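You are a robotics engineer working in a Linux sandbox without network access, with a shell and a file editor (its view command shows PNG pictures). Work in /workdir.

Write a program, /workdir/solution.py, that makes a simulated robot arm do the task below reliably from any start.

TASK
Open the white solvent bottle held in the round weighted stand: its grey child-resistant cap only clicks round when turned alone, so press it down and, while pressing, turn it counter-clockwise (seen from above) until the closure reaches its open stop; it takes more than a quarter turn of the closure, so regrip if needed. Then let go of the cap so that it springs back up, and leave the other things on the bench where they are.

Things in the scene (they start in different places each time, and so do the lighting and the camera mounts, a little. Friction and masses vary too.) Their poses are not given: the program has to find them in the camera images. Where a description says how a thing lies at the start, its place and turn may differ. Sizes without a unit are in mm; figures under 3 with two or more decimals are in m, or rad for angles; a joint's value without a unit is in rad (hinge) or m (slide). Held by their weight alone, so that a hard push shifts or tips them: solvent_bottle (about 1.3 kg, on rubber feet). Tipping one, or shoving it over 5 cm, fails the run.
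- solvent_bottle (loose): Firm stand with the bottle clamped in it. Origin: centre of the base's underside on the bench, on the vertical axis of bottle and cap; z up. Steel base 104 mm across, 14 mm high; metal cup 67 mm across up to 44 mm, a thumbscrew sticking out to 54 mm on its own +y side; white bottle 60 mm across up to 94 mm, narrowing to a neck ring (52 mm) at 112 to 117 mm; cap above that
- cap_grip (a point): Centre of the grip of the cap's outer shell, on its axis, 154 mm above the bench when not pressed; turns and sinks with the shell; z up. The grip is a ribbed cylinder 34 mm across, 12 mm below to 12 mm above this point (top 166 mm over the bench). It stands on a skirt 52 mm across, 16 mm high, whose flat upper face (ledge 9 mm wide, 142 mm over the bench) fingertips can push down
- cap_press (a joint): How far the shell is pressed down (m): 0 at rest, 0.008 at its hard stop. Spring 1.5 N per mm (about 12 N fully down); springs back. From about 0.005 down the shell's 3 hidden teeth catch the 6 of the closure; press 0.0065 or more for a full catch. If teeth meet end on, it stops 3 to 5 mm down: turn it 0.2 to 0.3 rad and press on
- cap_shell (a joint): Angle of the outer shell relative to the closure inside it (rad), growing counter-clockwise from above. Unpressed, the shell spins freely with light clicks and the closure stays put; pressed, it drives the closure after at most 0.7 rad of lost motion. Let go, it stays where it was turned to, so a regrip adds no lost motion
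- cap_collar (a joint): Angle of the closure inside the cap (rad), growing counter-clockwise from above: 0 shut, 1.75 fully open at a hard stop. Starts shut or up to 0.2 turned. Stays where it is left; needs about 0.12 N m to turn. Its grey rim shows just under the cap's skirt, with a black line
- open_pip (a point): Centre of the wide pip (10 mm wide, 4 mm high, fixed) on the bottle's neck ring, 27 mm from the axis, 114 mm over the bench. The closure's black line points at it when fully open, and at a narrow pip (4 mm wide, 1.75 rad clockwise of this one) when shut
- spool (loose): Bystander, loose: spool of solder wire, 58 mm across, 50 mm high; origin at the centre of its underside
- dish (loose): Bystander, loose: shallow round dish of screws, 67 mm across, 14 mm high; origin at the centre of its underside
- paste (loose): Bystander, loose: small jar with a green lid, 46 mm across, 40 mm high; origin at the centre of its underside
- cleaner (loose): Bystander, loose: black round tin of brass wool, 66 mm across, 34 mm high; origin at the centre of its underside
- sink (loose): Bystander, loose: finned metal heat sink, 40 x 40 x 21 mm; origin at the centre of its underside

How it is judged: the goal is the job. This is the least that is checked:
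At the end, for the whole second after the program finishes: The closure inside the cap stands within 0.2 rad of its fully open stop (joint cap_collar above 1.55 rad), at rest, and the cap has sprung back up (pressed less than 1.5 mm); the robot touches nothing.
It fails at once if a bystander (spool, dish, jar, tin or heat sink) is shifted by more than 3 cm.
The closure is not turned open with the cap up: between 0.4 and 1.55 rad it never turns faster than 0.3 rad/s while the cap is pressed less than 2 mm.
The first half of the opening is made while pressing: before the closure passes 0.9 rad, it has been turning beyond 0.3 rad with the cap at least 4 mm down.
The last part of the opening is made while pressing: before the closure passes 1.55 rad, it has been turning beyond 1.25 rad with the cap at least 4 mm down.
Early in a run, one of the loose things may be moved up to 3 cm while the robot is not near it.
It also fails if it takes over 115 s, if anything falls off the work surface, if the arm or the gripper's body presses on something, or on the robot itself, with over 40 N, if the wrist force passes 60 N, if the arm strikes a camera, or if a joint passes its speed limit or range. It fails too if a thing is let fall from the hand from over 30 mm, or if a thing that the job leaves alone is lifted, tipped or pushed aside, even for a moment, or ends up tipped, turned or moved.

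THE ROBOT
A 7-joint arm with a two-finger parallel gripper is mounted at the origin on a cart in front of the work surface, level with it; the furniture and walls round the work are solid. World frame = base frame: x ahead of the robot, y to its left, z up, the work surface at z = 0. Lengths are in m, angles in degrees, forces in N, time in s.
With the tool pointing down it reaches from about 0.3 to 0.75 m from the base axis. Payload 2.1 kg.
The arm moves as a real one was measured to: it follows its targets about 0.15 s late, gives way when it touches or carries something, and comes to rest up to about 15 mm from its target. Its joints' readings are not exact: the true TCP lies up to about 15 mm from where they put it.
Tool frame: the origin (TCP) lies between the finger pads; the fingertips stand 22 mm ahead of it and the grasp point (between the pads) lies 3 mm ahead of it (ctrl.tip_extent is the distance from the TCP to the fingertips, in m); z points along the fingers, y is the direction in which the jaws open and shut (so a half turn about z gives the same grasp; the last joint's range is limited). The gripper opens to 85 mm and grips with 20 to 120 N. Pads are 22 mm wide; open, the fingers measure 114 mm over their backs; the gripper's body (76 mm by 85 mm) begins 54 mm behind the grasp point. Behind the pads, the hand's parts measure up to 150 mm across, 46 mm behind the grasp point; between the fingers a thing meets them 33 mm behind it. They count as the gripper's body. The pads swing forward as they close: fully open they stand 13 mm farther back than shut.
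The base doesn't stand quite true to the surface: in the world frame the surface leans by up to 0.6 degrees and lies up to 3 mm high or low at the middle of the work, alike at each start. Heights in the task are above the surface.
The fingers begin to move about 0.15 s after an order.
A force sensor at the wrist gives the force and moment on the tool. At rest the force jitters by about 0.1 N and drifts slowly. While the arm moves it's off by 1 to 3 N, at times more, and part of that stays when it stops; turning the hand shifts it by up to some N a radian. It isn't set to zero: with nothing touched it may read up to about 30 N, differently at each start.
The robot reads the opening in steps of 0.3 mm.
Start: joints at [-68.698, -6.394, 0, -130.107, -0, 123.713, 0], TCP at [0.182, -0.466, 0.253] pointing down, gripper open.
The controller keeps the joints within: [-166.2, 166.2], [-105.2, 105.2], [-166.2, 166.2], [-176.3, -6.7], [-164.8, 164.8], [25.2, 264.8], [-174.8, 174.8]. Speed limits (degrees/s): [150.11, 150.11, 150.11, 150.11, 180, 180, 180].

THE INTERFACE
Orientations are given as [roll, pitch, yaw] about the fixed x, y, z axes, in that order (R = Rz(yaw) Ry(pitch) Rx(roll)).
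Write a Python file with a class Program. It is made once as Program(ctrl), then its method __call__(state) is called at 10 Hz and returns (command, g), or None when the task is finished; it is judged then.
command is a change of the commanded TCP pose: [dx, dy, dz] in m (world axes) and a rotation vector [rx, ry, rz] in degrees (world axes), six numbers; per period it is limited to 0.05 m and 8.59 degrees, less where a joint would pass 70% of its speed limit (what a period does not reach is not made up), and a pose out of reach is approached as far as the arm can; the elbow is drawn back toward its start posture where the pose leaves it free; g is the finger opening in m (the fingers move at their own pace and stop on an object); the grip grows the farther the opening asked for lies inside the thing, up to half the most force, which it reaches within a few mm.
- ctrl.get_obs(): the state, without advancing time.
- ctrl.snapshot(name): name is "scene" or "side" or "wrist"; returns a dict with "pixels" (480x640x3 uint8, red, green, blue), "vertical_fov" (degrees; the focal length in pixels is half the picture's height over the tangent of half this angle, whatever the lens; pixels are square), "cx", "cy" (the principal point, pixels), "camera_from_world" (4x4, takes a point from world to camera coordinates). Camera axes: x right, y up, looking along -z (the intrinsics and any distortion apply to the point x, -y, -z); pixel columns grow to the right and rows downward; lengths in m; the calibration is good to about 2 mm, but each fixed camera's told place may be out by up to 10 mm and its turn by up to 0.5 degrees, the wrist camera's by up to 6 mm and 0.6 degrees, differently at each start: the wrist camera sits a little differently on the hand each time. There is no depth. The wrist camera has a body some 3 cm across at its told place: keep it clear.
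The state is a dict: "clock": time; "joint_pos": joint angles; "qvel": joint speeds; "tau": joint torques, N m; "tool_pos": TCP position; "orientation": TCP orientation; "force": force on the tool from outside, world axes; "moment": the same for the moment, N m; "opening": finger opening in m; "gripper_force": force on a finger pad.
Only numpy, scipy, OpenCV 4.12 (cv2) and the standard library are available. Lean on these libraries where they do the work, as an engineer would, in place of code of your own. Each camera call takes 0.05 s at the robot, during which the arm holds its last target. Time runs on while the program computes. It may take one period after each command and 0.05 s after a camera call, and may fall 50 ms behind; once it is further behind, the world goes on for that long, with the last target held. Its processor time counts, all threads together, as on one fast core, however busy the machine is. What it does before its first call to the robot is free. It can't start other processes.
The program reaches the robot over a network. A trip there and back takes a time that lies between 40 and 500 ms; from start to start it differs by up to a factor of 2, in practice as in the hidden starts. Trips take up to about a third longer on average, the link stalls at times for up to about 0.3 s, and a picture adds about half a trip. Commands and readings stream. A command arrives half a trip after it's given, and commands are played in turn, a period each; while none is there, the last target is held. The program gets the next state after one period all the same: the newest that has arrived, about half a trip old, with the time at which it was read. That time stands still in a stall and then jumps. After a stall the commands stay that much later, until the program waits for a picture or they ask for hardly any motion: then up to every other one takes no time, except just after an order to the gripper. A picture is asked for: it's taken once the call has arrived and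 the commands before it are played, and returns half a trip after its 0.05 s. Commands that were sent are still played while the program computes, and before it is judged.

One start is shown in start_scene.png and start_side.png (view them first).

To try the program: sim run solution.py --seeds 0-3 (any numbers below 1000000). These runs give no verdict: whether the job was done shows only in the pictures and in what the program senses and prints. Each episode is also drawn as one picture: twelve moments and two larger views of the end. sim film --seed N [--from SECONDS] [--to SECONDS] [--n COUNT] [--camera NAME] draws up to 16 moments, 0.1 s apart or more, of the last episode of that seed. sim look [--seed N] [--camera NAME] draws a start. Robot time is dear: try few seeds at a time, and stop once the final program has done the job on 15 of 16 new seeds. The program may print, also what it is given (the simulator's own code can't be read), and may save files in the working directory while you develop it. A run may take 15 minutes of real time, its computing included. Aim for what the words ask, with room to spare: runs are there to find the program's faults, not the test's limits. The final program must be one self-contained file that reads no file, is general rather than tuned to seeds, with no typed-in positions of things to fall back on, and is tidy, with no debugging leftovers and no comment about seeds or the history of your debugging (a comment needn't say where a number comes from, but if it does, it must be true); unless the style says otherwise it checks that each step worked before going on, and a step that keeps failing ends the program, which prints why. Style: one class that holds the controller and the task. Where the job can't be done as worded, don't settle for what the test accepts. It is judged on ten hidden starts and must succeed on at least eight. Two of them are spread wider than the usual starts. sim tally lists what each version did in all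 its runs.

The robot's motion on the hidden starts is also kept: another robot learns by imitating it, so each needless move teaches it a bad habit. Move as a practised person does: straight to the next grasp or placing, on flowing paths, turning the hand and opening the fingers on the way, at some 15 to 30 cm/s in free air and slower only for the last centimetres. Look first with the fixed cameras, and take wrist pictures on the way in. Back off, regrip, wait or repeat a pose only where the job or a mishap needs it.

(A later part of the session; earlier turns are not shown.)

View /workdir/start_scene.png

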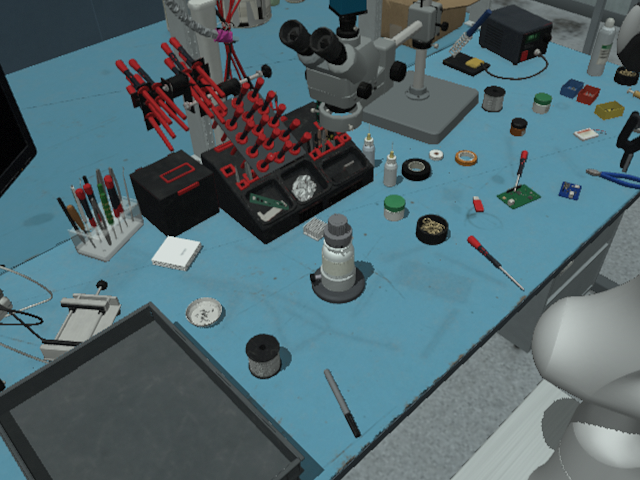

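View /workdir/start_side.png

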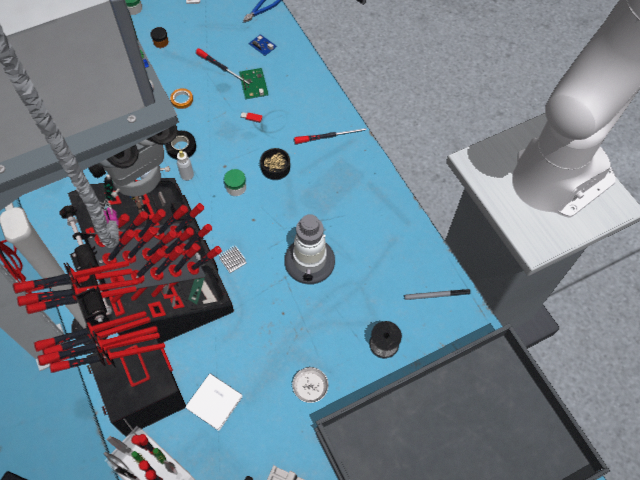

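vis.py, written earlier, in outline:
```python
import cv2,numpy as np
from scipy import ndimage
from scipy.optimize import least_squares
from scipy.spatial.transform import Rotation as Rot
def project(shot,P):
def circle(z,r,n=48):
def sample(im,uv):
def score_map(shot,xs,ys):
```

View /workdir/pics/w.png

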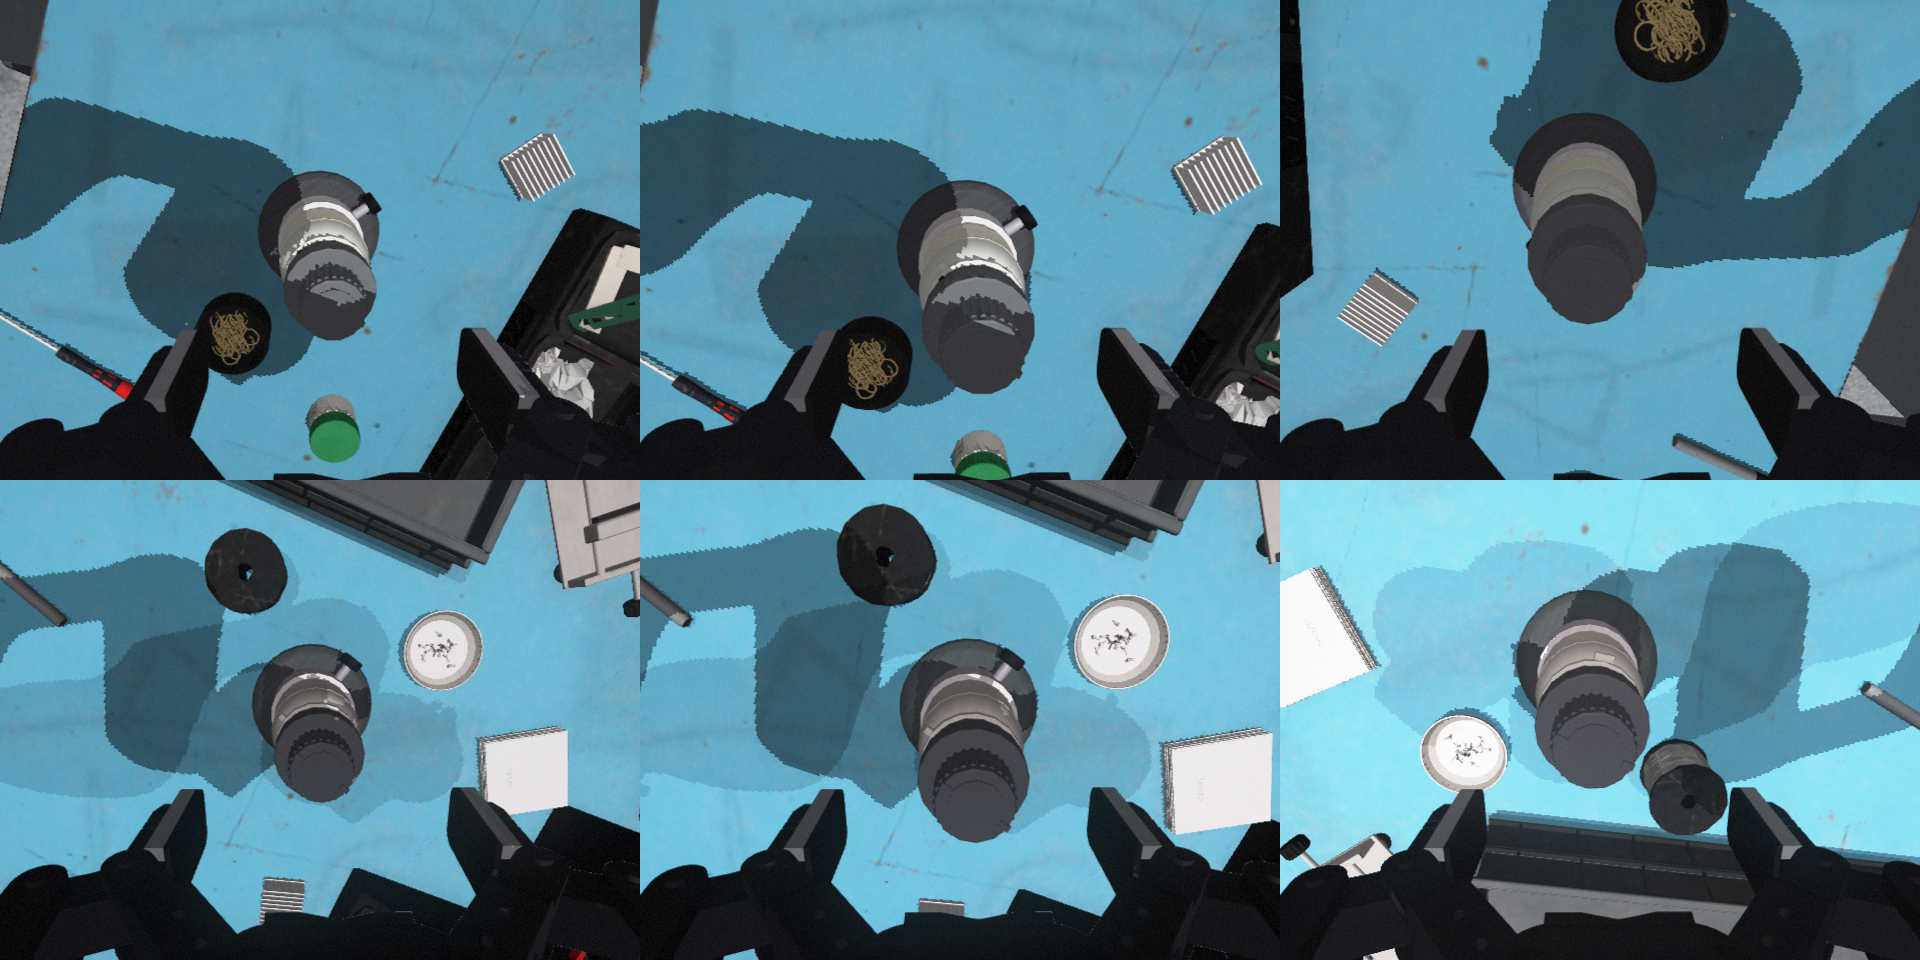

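```bash
cd /workdir; python3 - <<'E'
import pickle,cv2,numpy as np
rows=[]
for f in('ex1_517_-124','ex1_625_110'):
    log,shots=pickle.load(open(f'data/{f}.pkl','rb'))
    r=[]
    for k,(x,y) in zip((3,4,5),((245,150),(235,120),(225,95))):
        im=shots[k][0]['pixels'][y:y+250,x:x+170,::-1]
        r.append((255*(cv2.resize(im,None,fx=3.6,fy=3.6,interpolation=cv2.INTER_CUBIC)/255)**.6).astype(np.uint8))
    rows.append(np.hstack(r))
cv2.imwrite('pics/w.png',np.vstack(rows))
E
```

View /workdir/pics/w.png

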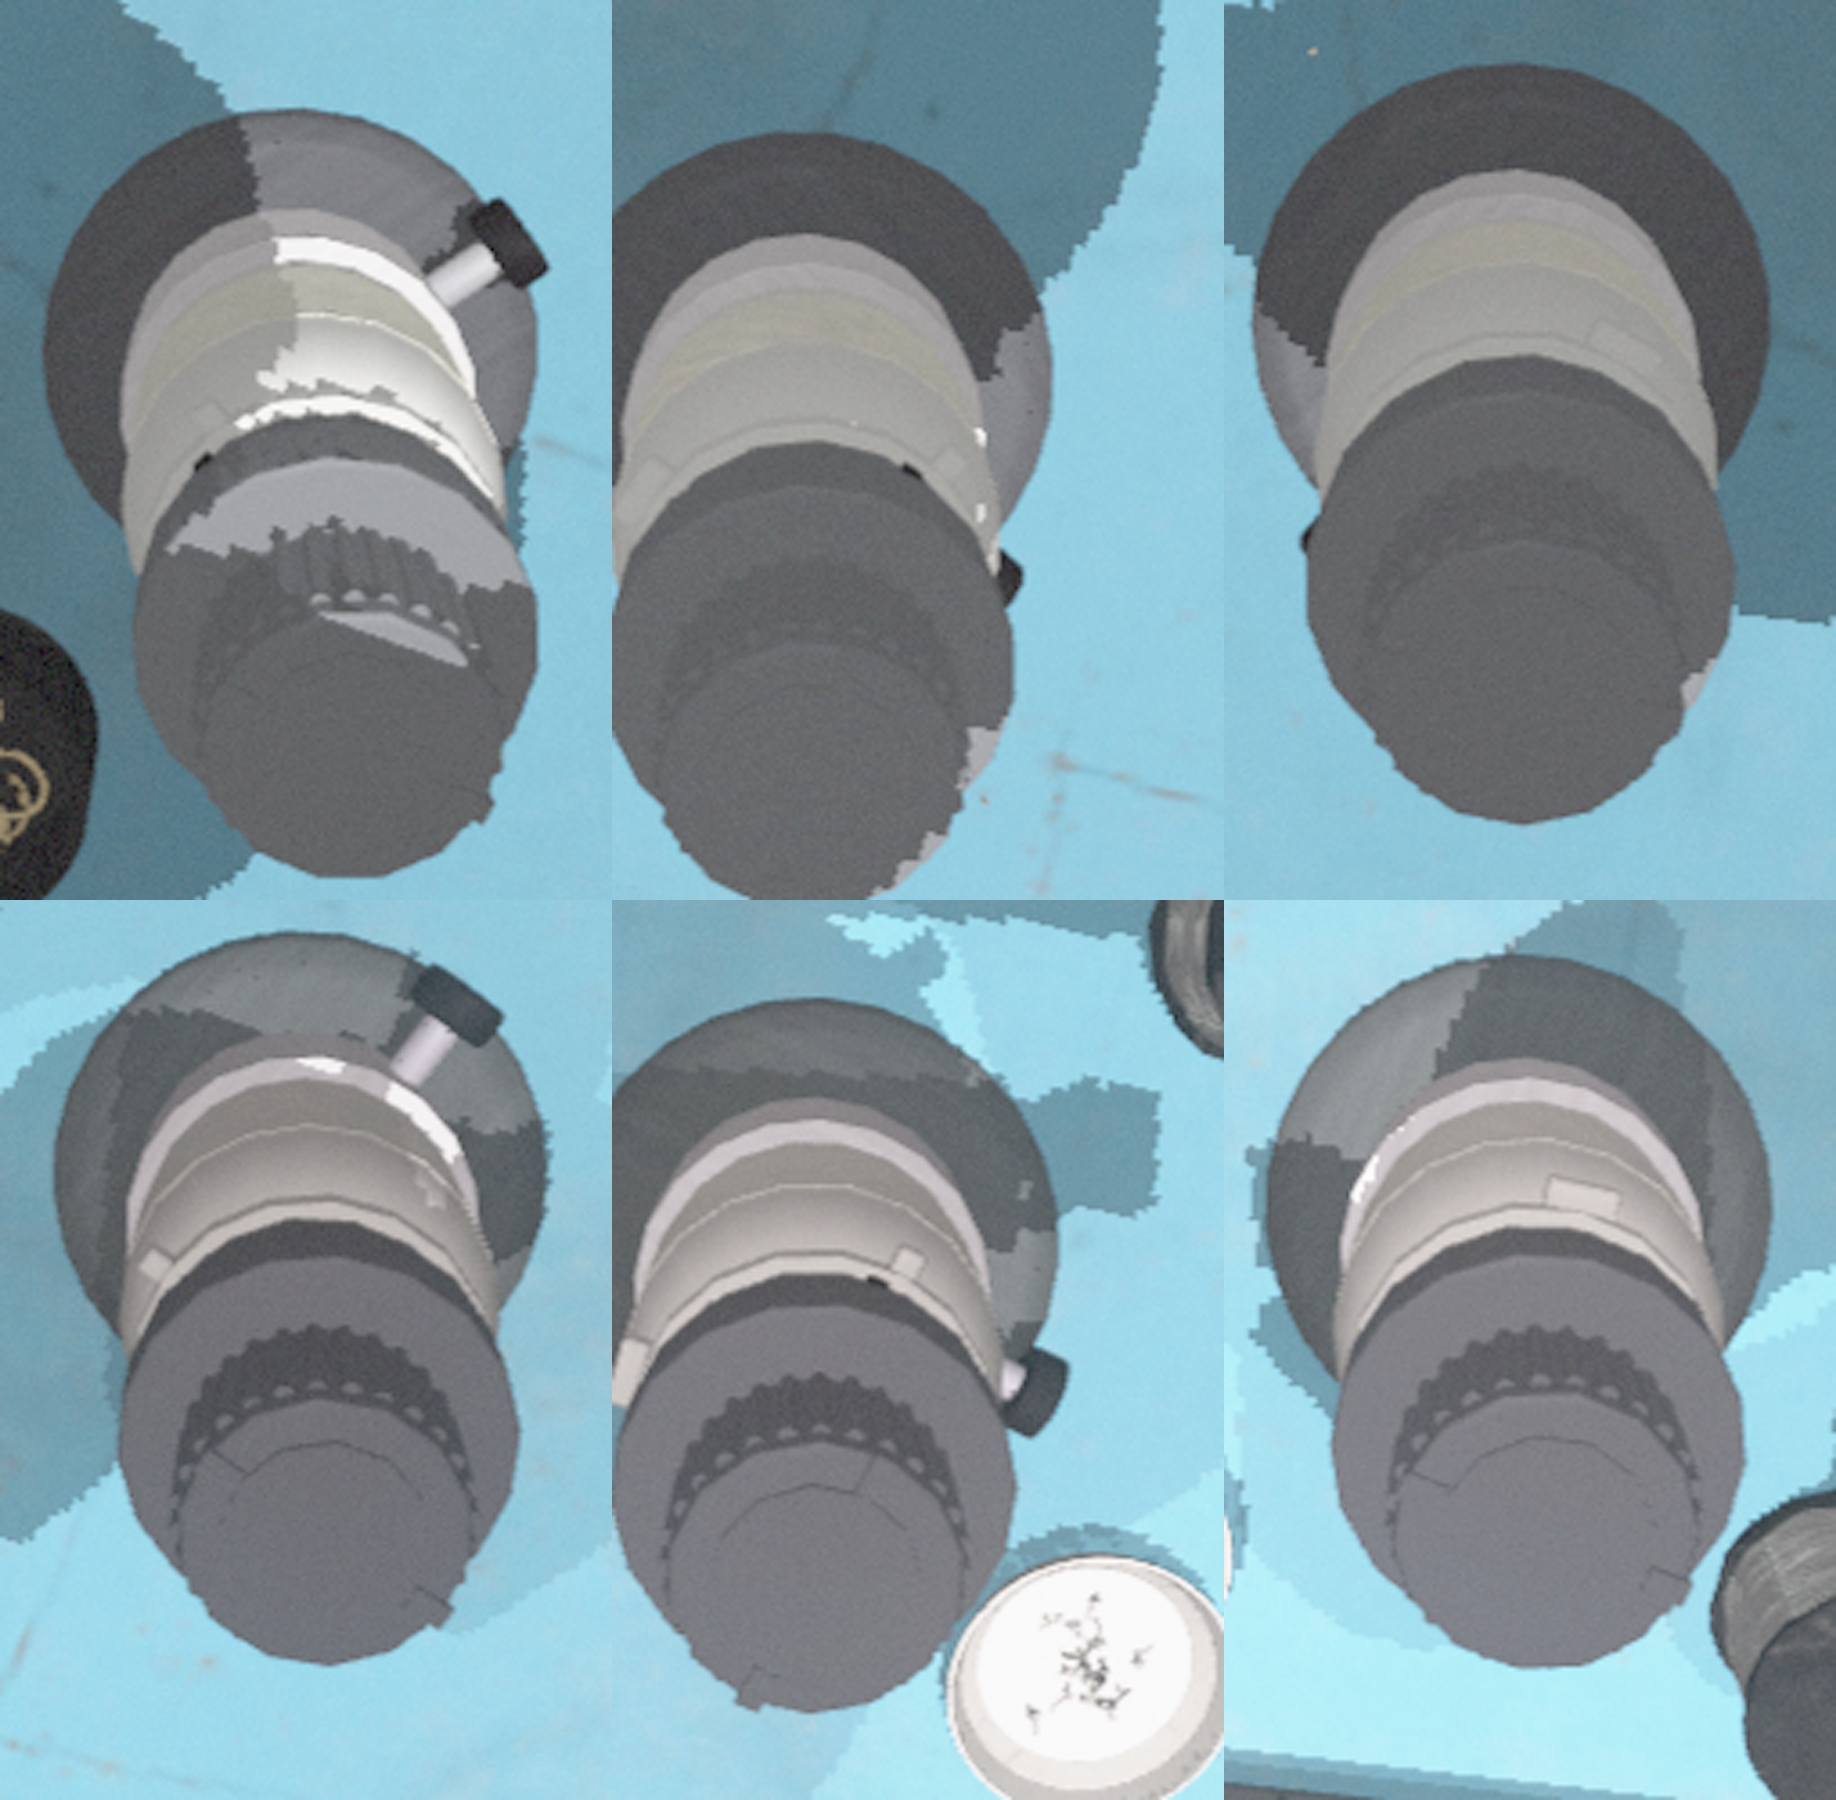

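```bash
cd /workdir; cat > vis2.py <<'E'
from vis import *
def pose_of(st):
    T=np.eye(4);T[:3,:3]=Rot.from_euler('xyz',st['orientation'],degrees=True).as_matrix();T[:3,3]=st['tool_pos']; return T
def rigid(v):
    T=np.eye(4);T[:3,:3]=Rot.from_rotvec(v[3:]).as_matrix();T[:3,3]=v[:3]; return T
def apply(T,P): return P@T[:3,:3].T+T[:3,3]
def fit_edges(shot,frame,P,D,prior,reaches,v=None):
    img=cv2.GaussianBlur(np.log(shot['pixels'].astype(np.float32)+25),(0,0),.8)
    v=np.zeros(6) if v is None else v
    see=lambda v,P:project(shot,apply(frame@rigid(v),P))
    for reach in reaches:
        uv=see(v,P); t=see(v,P+1e-4*D)-uv; n=t[:,::-1]*[1,-1]/np.linalg.norm(t,axis=1)[:,None]
        s=np.arange(-reach,reach+.01,.25)
        line=uv[:,None]+s[:,None]*n[:,None]
        g=np.linalg.norm(sample(img,line+.5*n[:,None])-sample(img,line-.5*n[:,None]),axis=2)
        k=(g*np.exp(-.5*(s/reach)**2)).argmax(1); ok=(g[np.arange(len(k)),k]>.04)&(k>0)&(k<len(s)-1)
        hit=line[np.arange(len(k)),k]
        def res(v):
            return ((see(v,P)-hit)*n).sum(1)
        v=least_squares(lambda v:np.r_[np.arcsinh(res(v)[ok]/.7),v/prior],v,x_scale=prior,loss='soft_l1',max_nfev=12).x
    r=res(v)
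    return v,r,ok,see(v,P),hit
def pad_edges(tip=.009,half=.0427,w=.011):
    P=[];D=[];L=[]
    for sy in(-1,1):
        for l,(a,b) in enumerate([((-w,half+.002,tip),(-w,half+.007,tip)),((-w+.004,half,tip),(w-.004,half,tip)),((w,half,tip-.006),(w,half,tip-.022))]):
            a=np.array(a)*[1,sy,1];b=np.array(b)*[1,sy,1]
            P.append(np.linspace(a,b,12));D.append(np.tile((b-a)/np.linalg.norm(b-a),(12,1)));L+=[l+3*(sy>0)]*12
    return np.vstack(P),np.vstack(D),np.array(L)
def calib(shot,T,**k):
    P,D,L=pad_edges(**k)
    img=cv2.GaussianBlur(np.log(shot['pixels'].astype(np.float32).mean(2)+25),(0,0),2)
    g=np.hypot(cv2.Sobel(img,-1,1,0),cv2.Sobel(img,-1,0,1))
    r=np.arange(-.009,.0091,.001); G=np.stack(np.meshgrid(r,r,r[::2]),-1).reshape(-1,3)
    v=np.r_[G[sample(g,project(shot,apply(T,G[:,None]+P))).mean(1).argmax()],0,0,0]
    return fit_edges(shot,T,P,D,np.array([.01]*3+[.004]*3),(5,3,2),v)+(L,)
ARCS=[(.002,.052,0,60),(.014,.052,80,110),(.014,.0335,0,55),(.126,.026,0,50),(.142,.026,80,120),(.166,.016,130,180)]
def bottle_edges(az,arcs=ARCS):
    P=[];D=[];L=[]
    for l,(z,r,a0,a1) in enumerate(arcs):
        a=np.radians(np.arange(a0+1.5,a1,3)); a=az+np.r_[a,-a]
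        P.append(np.c_[r*np.cos(a),r*np.sin(a),0*a+z]);D.append(np.c_[-np.sin(a),np.cos(a),0*a]);L+=[l]*len(a)
    return np.vstack(P)-[0,0,.154],np.vstack(D),np.array(L)
def fine(shot,b,arcs=ARCS):
    xs=b[0]+np.arange(-.06,.0601,.002); ys=b[1]+np.arange(-.06,.0601,.002)
    S=score_map(shot,xs,ys); i,j=np.unravel_index(S.argmax(),S.shape)
    F=np.eye(4);F[:3,3]=xs[i],ys[j],.154
    eye=np.linalg.inv(shot['camera_from_world'])[:3,3]-F[:3,3]
    P,D,L=bottle_edges(np.arctan2(eye[1],eye[0]),arcs)
    o=fit_edges(shot,F,P,D,np.array([.02]*3+[.02,.02,1e-4]),(12,8,5,3,2))
    return (F@rigid(o[0]),S.max())+o[1:]+(L,)
E
cat > t2.py <<'E'
import pickle,time
from vis2 import *
np.set_printoptions(precision=2,suppress=True,linewidth=200)
ims=[]
def draw(shot,uv,hit,ok,box):
    im=(255*(cv2.resize(shot['pixels'][:,:,::-1],None,fx=3,fy=3,interpolation=cv2.INTER_CUBIC)/255)**.6).astype(np.uint8)
    for u,h,o in zip(uv,hit,ok):
        cv2.circle(im,tuple(((u+.5)*3).astype(int)),1,(0,0,255) if o else (255,0,0),-1)
    return im[box[0]*3:box[1]*3,box[2]*3:box[3]*3]
V=[]
for k in range(8):
    d=pickle.load(open(f'data/start{k}.pkl','rb')); t=time.process_time()
    v,r,ok,uv,hit,L=calib(d['wrist'],pose_of(d['st'])); V.append(v)
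    print(k,v[:3]*1e3,np.degrees(v[3:]),np.array([r[L==l].mean() for l in range(6)]),ok.mean(),time.process_time()-t)
    if k<2: ims.append(draw(d['wrist'],uv,hit,ok,(290,440,100,540)))
print(np.mean(V,0)*1e3)
cv2.imwrite('pics/f.png',np.vstack(ims)); ims=[]
for f in('ex1_517_-124','ex1_625_110'):
    log,shots=pickle.load(open(f'data/{f}.pkl','rb'))
    T=pose_of(shots[0][1]); v=calib(shots[0][0],T)[0]; C=rigid(v)
    M=shots[0][0]['camera_from_world']@T; fix=M@C@np.linalg.inv(M)
    for s,st,_ in shots[1:]:
        s=dict(s); s['camera_from_world']=fix@s['camera_from_world']; t=time.process_time()
        F,sc,r,ok,uv,hit,L=fine(s,log[-1][1][:2])
        print(F[:3,3]*1e3,np.degrees(F[:2,2]),round(sc,2),np.array([np.median(r[L==l]) for l in range(6)]),(ok&(abs(r)<1)).mean().round(2),time.process_time()-t)
        ims.append(draw(s,uv,hit,ok,(100,400,230,420)))
cv2.imwrite('pics/w.png',np.vstack([np.hstack(ims[0:5:2]),np.hstack(ims[5::2])]))
E
python3 t2.py
```

View /workdir/pics/f.png

View /workdir/pics/w.png

```text
0 [ 5.56 -2.83 -3.98] [ 0.14  0.07 -0.46] [-0.05 -0.08 -2.07 -0.24 -0.51  1.  ] 0.8333333333333334 0.061124049000000014
1 [ 4.69  3.01 -3.15] [ 0.15  0.09 -0.26] [-0.06 -0.04 -2.38 -0.25 -0.41  1.12] 0.8333333333333334 0.04685843500000009
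2 [ 1.73 -1.05 -4.89] [ 0.3   0.09 -0.13] [-0.05 -0.04 -1.94 -0.25 -0.79  0.59] 0.8333333333333334 0.04707087600000004
3 [ 6.72 -1.58 -1.82] [0.78 0.07 0.03] [-0.03 -0.03 -2.57 -0.17 -0.73  0.49] 0.8333333333333334 0.047033794999999934
4 [ 1.33 -1.05  2.53] [ 0.14  0.07 -0.29] [-0.06 -0.08 -2.25 -0.21 -0.46  0.59] 0.8194444444444444 0.04273528000000004
5 [-1.73 -2.54  0.64] [0.25 0.03 0.21] [ 0.03 -0.05 -2.49 -0.06 -0.21  0.97] 0.8333333333333334 0.04326674999999991
6 [ 2.47 -2.79 -6.53] [ 0.16  0.08 -0.27] [-0.07 -0.07 -2.06 -0.21 -0.54  1.17] 0.8333333333333334 0.043061090999999996
7 [ 1.63 -0.16 -5.34] [-0.13  0.01 -0.26] [-0.01  2.38 -0.03 -0.05 -0.03  2.09] 0.6944444444444444 0.04052567699999998
[ 2.8  -1.12 -2.82  3.91  1.12 -3.11]
[ 525.83 -138.96  154.83] [0.76 1.9 ] 0.94 [-0.02 -0.76 -0.14  0.35 -0.29  0.26] 0.95 0.05116956700000008
[ 525.89 -138.98  154.98] [0.76 1.85] 0.95 [ 0.02 -0.86 -0.05  0.5  -0.49  0.27] 0.93 0.055950925000000096
[ 526.8  -137.28  155.41] [0.78 1.74] 0.94 [-0.01 -0.97 -0.02  1.28 -0.48  0.31] 0.81 0.06143301999999995
[ 526.59 -137.38  156.03] [0.01 2.58] 0.91 [ 0.01 -1.25 -0.12  0.63 -0.57  0.38] 0.83 0.06216372300000006
[ 526.84 -137.06  155.72] [-0.95  2.22] 0.62 [-0.01 -1.04 -0.05  0.24 -0.62  0.25] 0.88 0.053082390999999784
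[632.26  96.55 151.2 ] [-0.22  1.62] 0.97 [ 0.04 -0.67 -0.26  0.23 -0.19  0.29] 0.92 0.04788863799999987
[631.87  96.74 152.33] [-0.32  1.68] 0.98 [ 0.08 -0.5  -0.24  0.02 -0.26  0.23] 0.91 0.051549518000000294
[631.64  98.4  153.11] [-0.31  1.57] 0.98 [-0.03 -0.76 -0.29  0.37 -0.47  0.24] 0.84 0.05957564900000012
[631.5   98.68 153.6 ] [-0.45  2.31] 0.85 [ 0.02 -0.99 -0.14  0.26 -0.34  0.31] 0.89 0.057786875000000126
[633.89  79.88 149.29] [-0.28 -4.82] 0.42 [ 0.17 -0.22 -2.07  0.21 -0.06 -0.03] 0.52 0.05788415599999963
```

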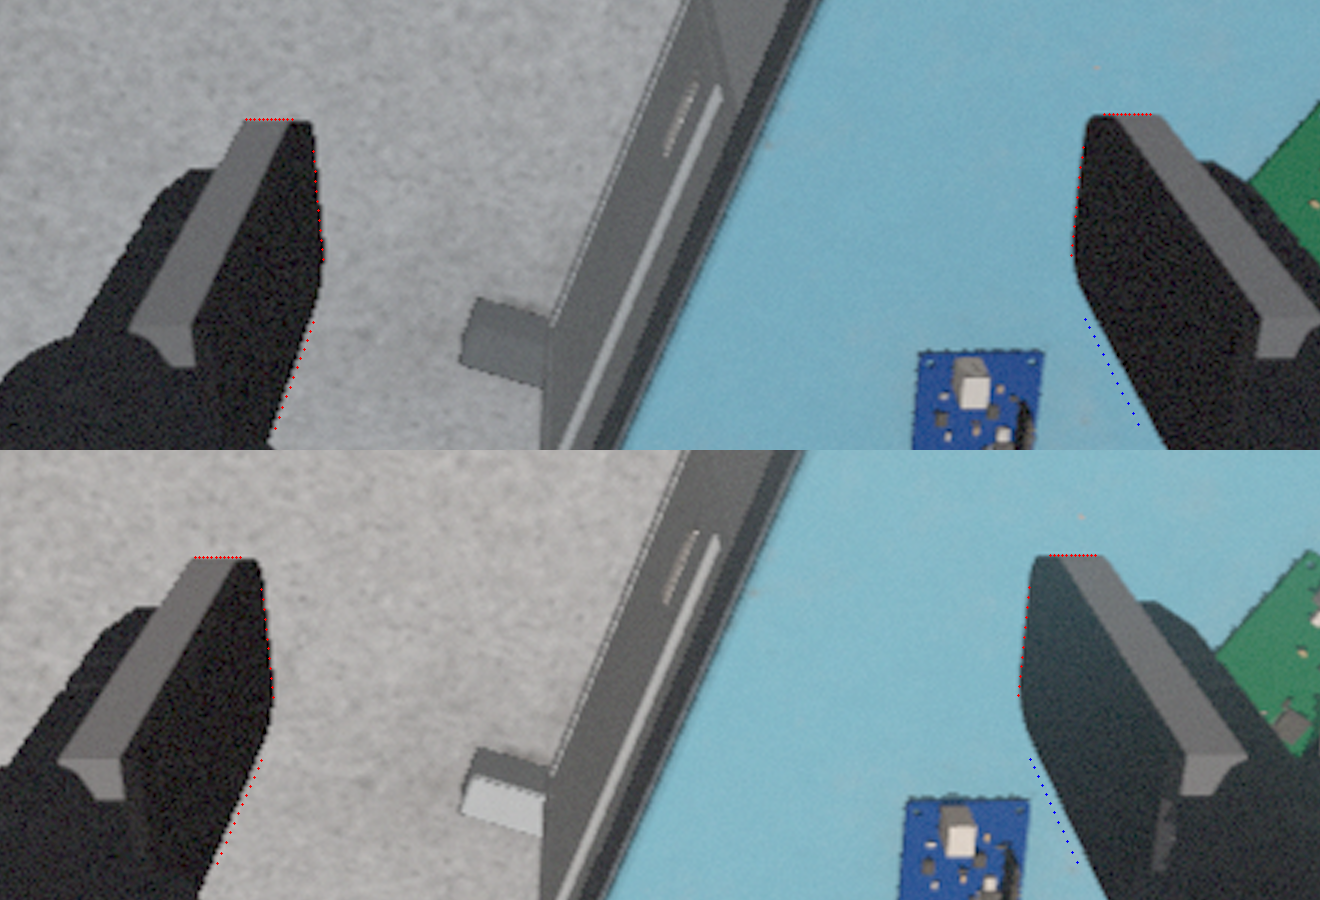

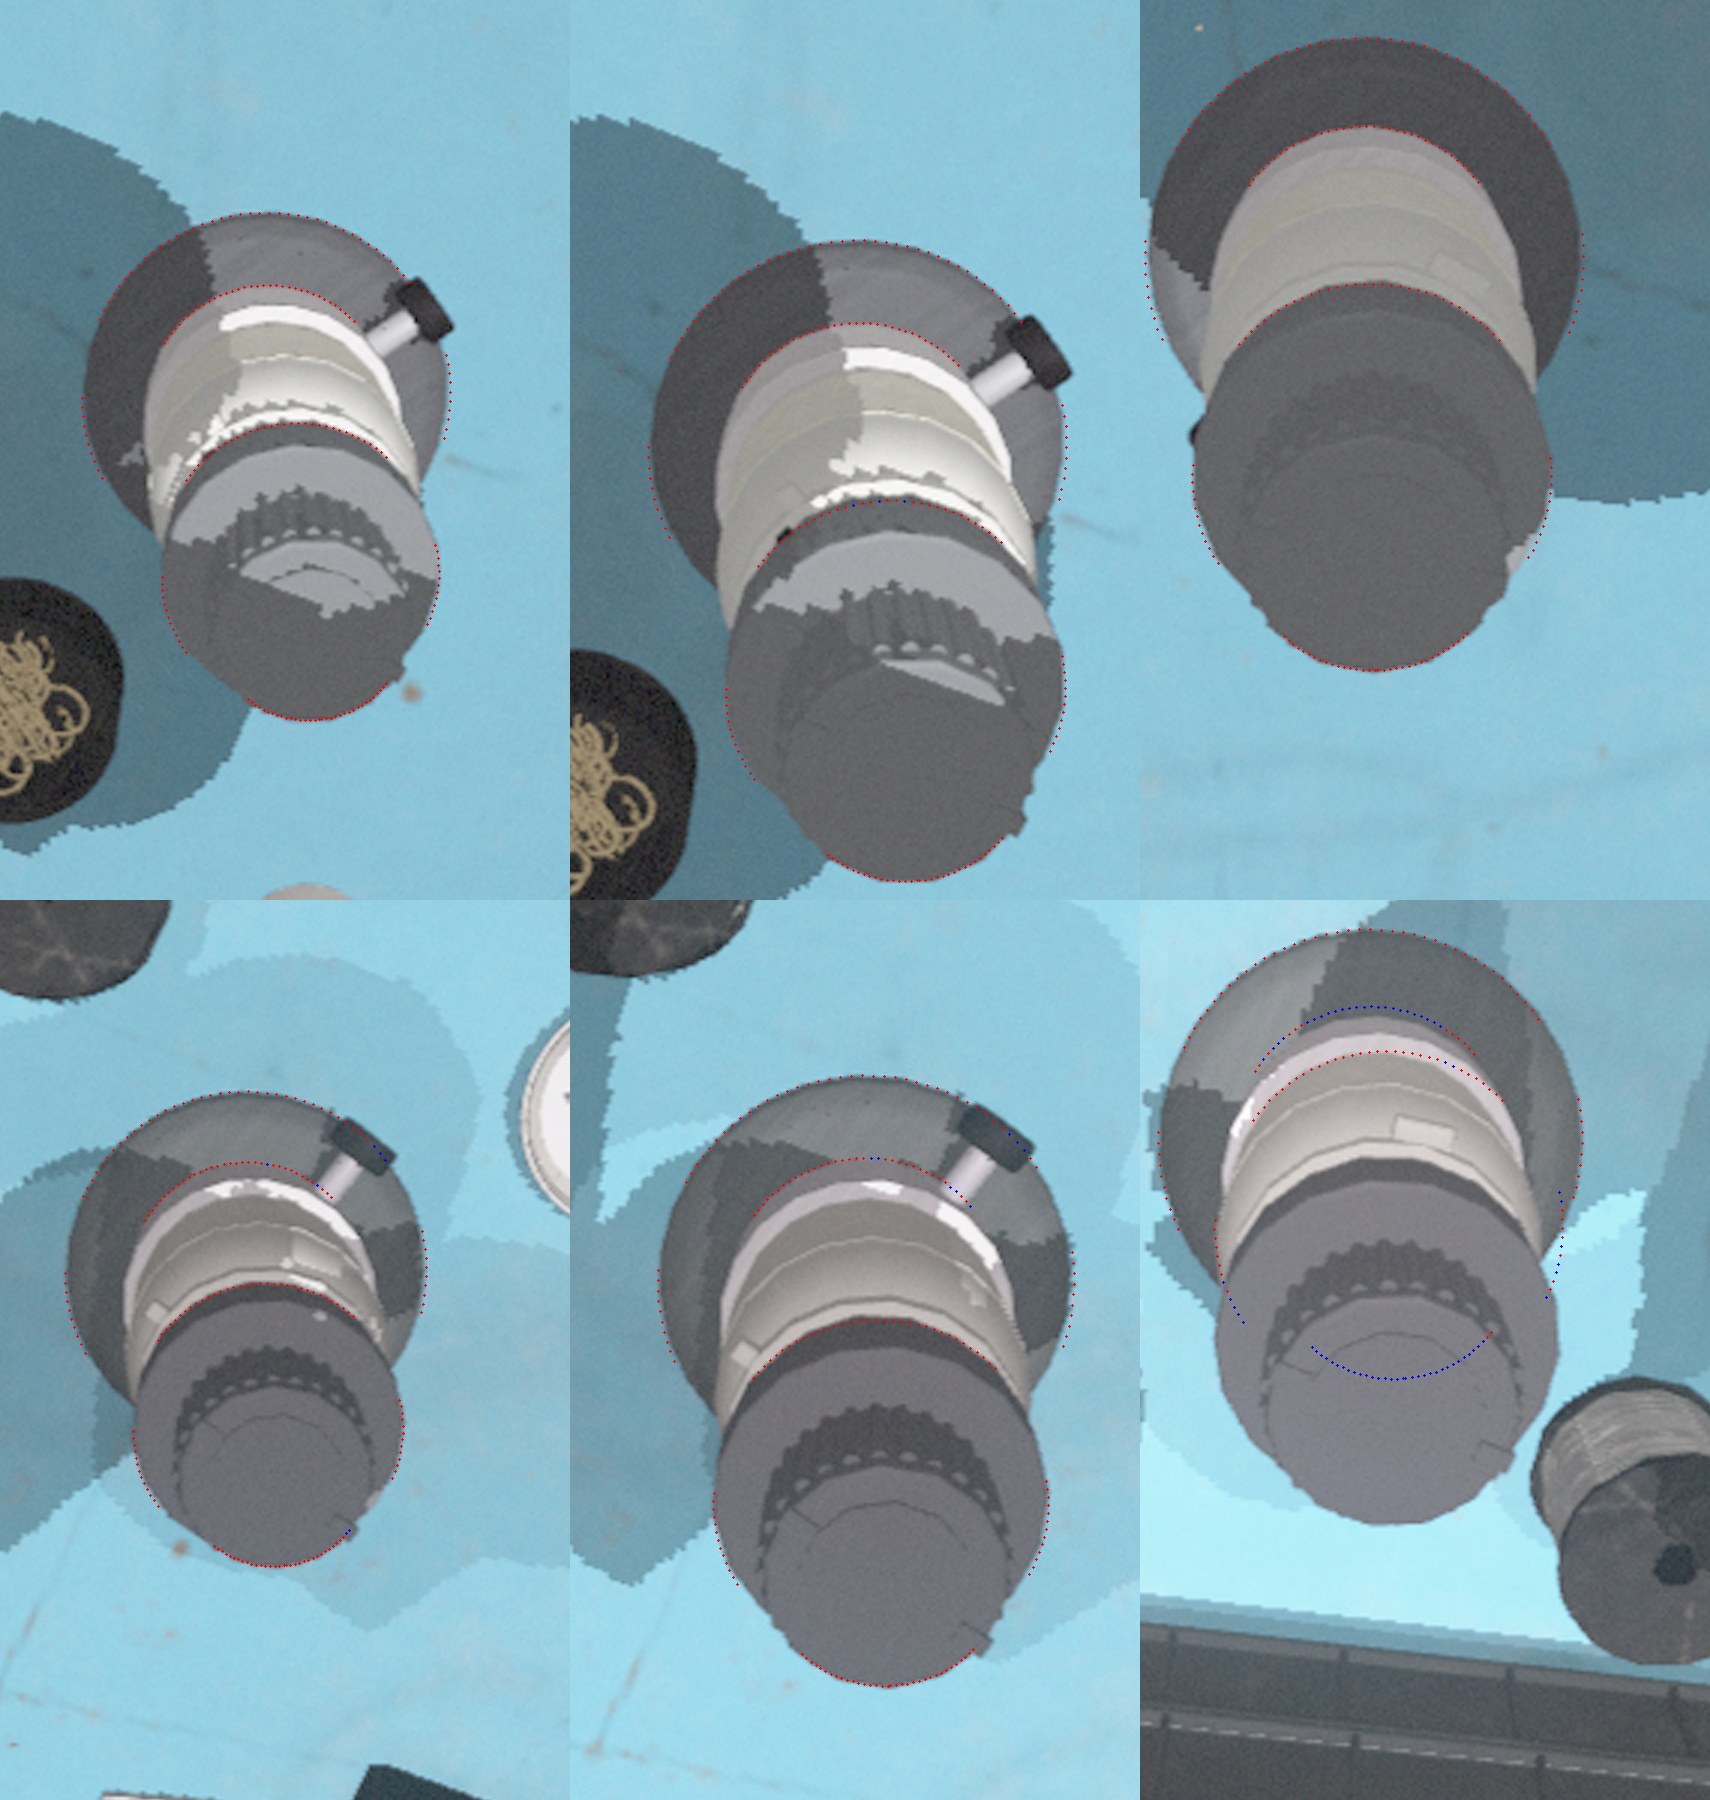

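```bash
cd /workdir; cat > t3.py <<'E'
import pickle,time
from vis2 import *
import vis2
np.set_printoptions(precision=2,suppress=True,linewidth=200)
def segs(g):
    half=42.7; tip=9; w=11
    return np.array([((-w,half+3,tip),(-w,half+7,tip)),((-7,half,tip+g[0]),(7,half,tip+g[0])),((g[1],half,tip-6),(g[1],half+g[2],tip-22)),
     ((-w,half+g[3],tip-3),(-w,half+g[3]+g[2]*30/16,tip-33)),((-w,half+g[4],tip-1),(-w,half+g[5],tip-7))])*1e-3
def edges(g):
    P=[];D=[];L=[]
    for sy in(-1,1):
        for l,(a,b) in enumerate(segs(g)):
            a=a*[1,sy,1];b=b*[1,sy,1]
            P.append(np.linspace(a,b,12));D.append(np.tile((b-a)/np.linalg.norm(b-a),(12,1)));L+=[l+5*(sy>0)]*12
    return np.vstack(P),np.vstack(D),np.array(L)
g=np.array([0,10,0.3,1.8,7.3,7.3]); ds=[pickle.load(open(f'data/start{k}.pkl','rb')) for k in range(8)]
V=[calib(d['wrist'],pose_of(d['st']))[0] for d in ds]; pr=np.array([.01]*3+[.005]*3)
for it in range(5):
    P,D,L=edges(g); H=[]
    for k,d in enumerate(ds):
        T=pose_of(d['st'])
        v,r,ok,uv,hit=fit_edges(d['wrist'],T,P,D,pr,(4,3) if it<2 else (2,2),V[k]); V[k]=v
        t=project(d['wrist'],apply(T@rigid(v),P+1e-4*D))-uv; n=t[:,::-1]*[1,-1]/np.linalg.norm(t,axis=1)[:,None]
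        H.append((T,hit,n,ok))
        if it==4: print(k,v[:3]*1e3,np.degrees(v[3:]),np.array([r[L==l].mean() for l in range(10)]),ok.mean())
    def res(x):
        P=edges(x[:6])[0]; o=[]
        for k,(T,hit,n,ok) in enumerate(H):
            v=x[6+6*k:12+6*k]*pr
            o+=[((project(ds[k]['wrist'],apply(T@rigid(v),P))-hit)*n).sum(1)[ok]/.5,v/pr]
        return np.concatenate(o)
    x=least_squares(res,np.r_[g,(np.array(V)/pr).ravel()],loss='soft_l1').x; g=x[:6]; V=list(x[6:].reshape(-1,6)*pr); print(g)
print(np.mean(V,0)*1e3)
im=(255*(cv2.resize(d['wrist']['pixels'][:,:,::-1],None,fx=4,fy=4,interpolation=cv2.INTER_CUBIC)/255)**.6).astype(np.uint8)
for u,o in zip(uv,ok): cv2.circle(im,tuple(((u+.5)*4).astype(int)),1,(0,0,255) if o else (255,0,0),-1)
cv2.imwrite('pics/f.png',im[1200:1800,400:2200])
for f,k in(('ex1_517_-124',0),('ex1_625_110',4)):
    log,shots=pickle.load(open(f'data/{f}.pkl','rb'))
    T=pose_of(shots[0][1]); C=rigid(V[k])
    M=shots[0][0]['camera_from_world']@T; fix=M@C@np.linalg.inv(M)
    for s,st,_ in shots[1:]:
        s=dict(s); s['camera_from_world']=fix@s['camera_from_world']; t=time.process_time()
        F,sc,r,ok,uv,hit,L=fine(s,log[-1][1][:2],[(.002,.052,0,60),(.010,.052,80,110),(.014,.0335,0,55),(.126,.0258,0,50),(.142,.0257,80,120),(.166,.016,130,180)])
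        print(F[:3,3]*1e3,np.degrees(F[:2,2]),round(sc,2),np.array([np.median(r[L==l]) for l in range(6)]),(ok&(abs(r)<1)).mean().round(2),time.process_time()-t)
E
python3 t3.py
```

View /workdir/pics/f.png

```text
[ 3.35 10.79  0.04  1.42  6.42  6.45]
[ 3.67 10.9   0.02  1.39  6.37  6.39]
[ 3.79 10.95  0.02  1.37  6.35  6.37]
[ 3.86 10.98  0.02  1.36  6.32  6.34]
0 [ 3.61 -3.26 -7.56] [-0.59 -0.08 -0.12] [ 0.13 -0.01  0.02 -0.02  0.02 -0.19  0.08 -0.07 -0.04  0.05] 1.0
1 [ 2.82  2.71 -6.72] [-0.28 -0.   -0.08] [ 0.17  0.02  0.1  -0.07 -0.03 -0.11  0.11 -0.07  0.04 -0.07] 1.0
2 [ 0.06 -1.57 -8.18] [-0.36 -0.03  0.15] [ 0.18  0.05 -0.04  0.04 -0.04 -0.08  0.24 -0.03 -0.11 -0.04] 1.0
3 [ 4.97 -2.05 -5.07] [ 0.12 -0.12  0.34] [ 0.15 -0.01  0.04  0.04 -0.08 -0.    0.13 -0.02 -0.03 -0.05] 1.0
4 [-0.49 -1.38 -1.15] [-0.29  0.07 -0.13] [ 0.25  0.13 -0.03 -0.09 -0.01 -0.27  0.06  0.02  0.02 -0.03] 1.0
5 [-3.49 -2.72 -3.14] [-0.05 -0.03  0.37] [ 0.22  0.07 -0.11  0.    0.03 -0.02  0.12 -0.05 -0.04  0.02] 1.0
6 [  0.53  -3.15 -10.12] [-0.3   0.03 -0.07] [ 0.17  0.02 -0.03 -0.01  0.04 -0.01  0.02 -0.08  0.01  0.05] 1.0
7 [ 0.62  0.38 -7.36] [-0.11  0.15 -0.23] [ 0.22  0.12 -0.07 -0.07  0.01 -0.26 -0.06 -0.05  0.1   0.  ] 1.0
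[ 3.87 10.98  0.01  1.36  6.32  6.34]
[ 1.08 -1.38 -6.19 -4.35  0.12  0.65]
[ 527.1  -139.77  153.09] [-0.15  2.04] 0.93 [-0.   -0.47 -0.01  0.27 -0.21  0.27] 0.98 0.0508324800000004
[ 527.15 -139.72  153.29] [-0.15  2.02] 0.94 [ 0.01 -0.51  0.    0.33 -0.28  0.27] 1.0 0.04928747499999986
[ 527.16 -137.92  153.62] [-0.24  1.97] 0.93 [-0.02 -0.6  -0.01  0.73 -0.53  0.26] 0.92 0.05552701500000001
[ 527.91 -136.64  153.3 ] [-0.22  1.77] 0.95 [-0.02 -0.53 -0.02  0.51 -0.32  0.33] 0.9 0.052711933999999516
[ 526.44 -135.5   153.09] [-0.14  1.94] 0.97 [-0.03 -0.49 -0.03  0.13 -0.3   0.22] 0.98 0.050624441000000076
[633.03  96.02 149.36] [-0.7   1.66] 0.92 [ 0.04 -0.36 -0.23  0.03 -0.21  0.14] 0.93 0.04326764300000008
[632.68  96.02 150.32] [-0.81  1.69] 0.93 [ 0.22 -0.13 -0.27  0.01 -0.24  0.22] 0.92 0.04349646599999968
[631.88  97.53 150.88] [-0.81  1.62] 0.93 [-0.01 -0.26 -0.26  0.22 -0.26  0.25] 0.9 0.04349614100000032
[632.64  99.08 150.79] [-0.5   1.86] 0.85 [ 0.03 -0.53 -0.22  0.25 -0.11  0.26] 0.94 0.042969166999999864
[631.01 100.17 150.51] [-0.78  2.22] 0.9 [ 0.03 -0.27 -0.22  0.1  -0.29  0.23] 0.97 0.04453235200000005
```

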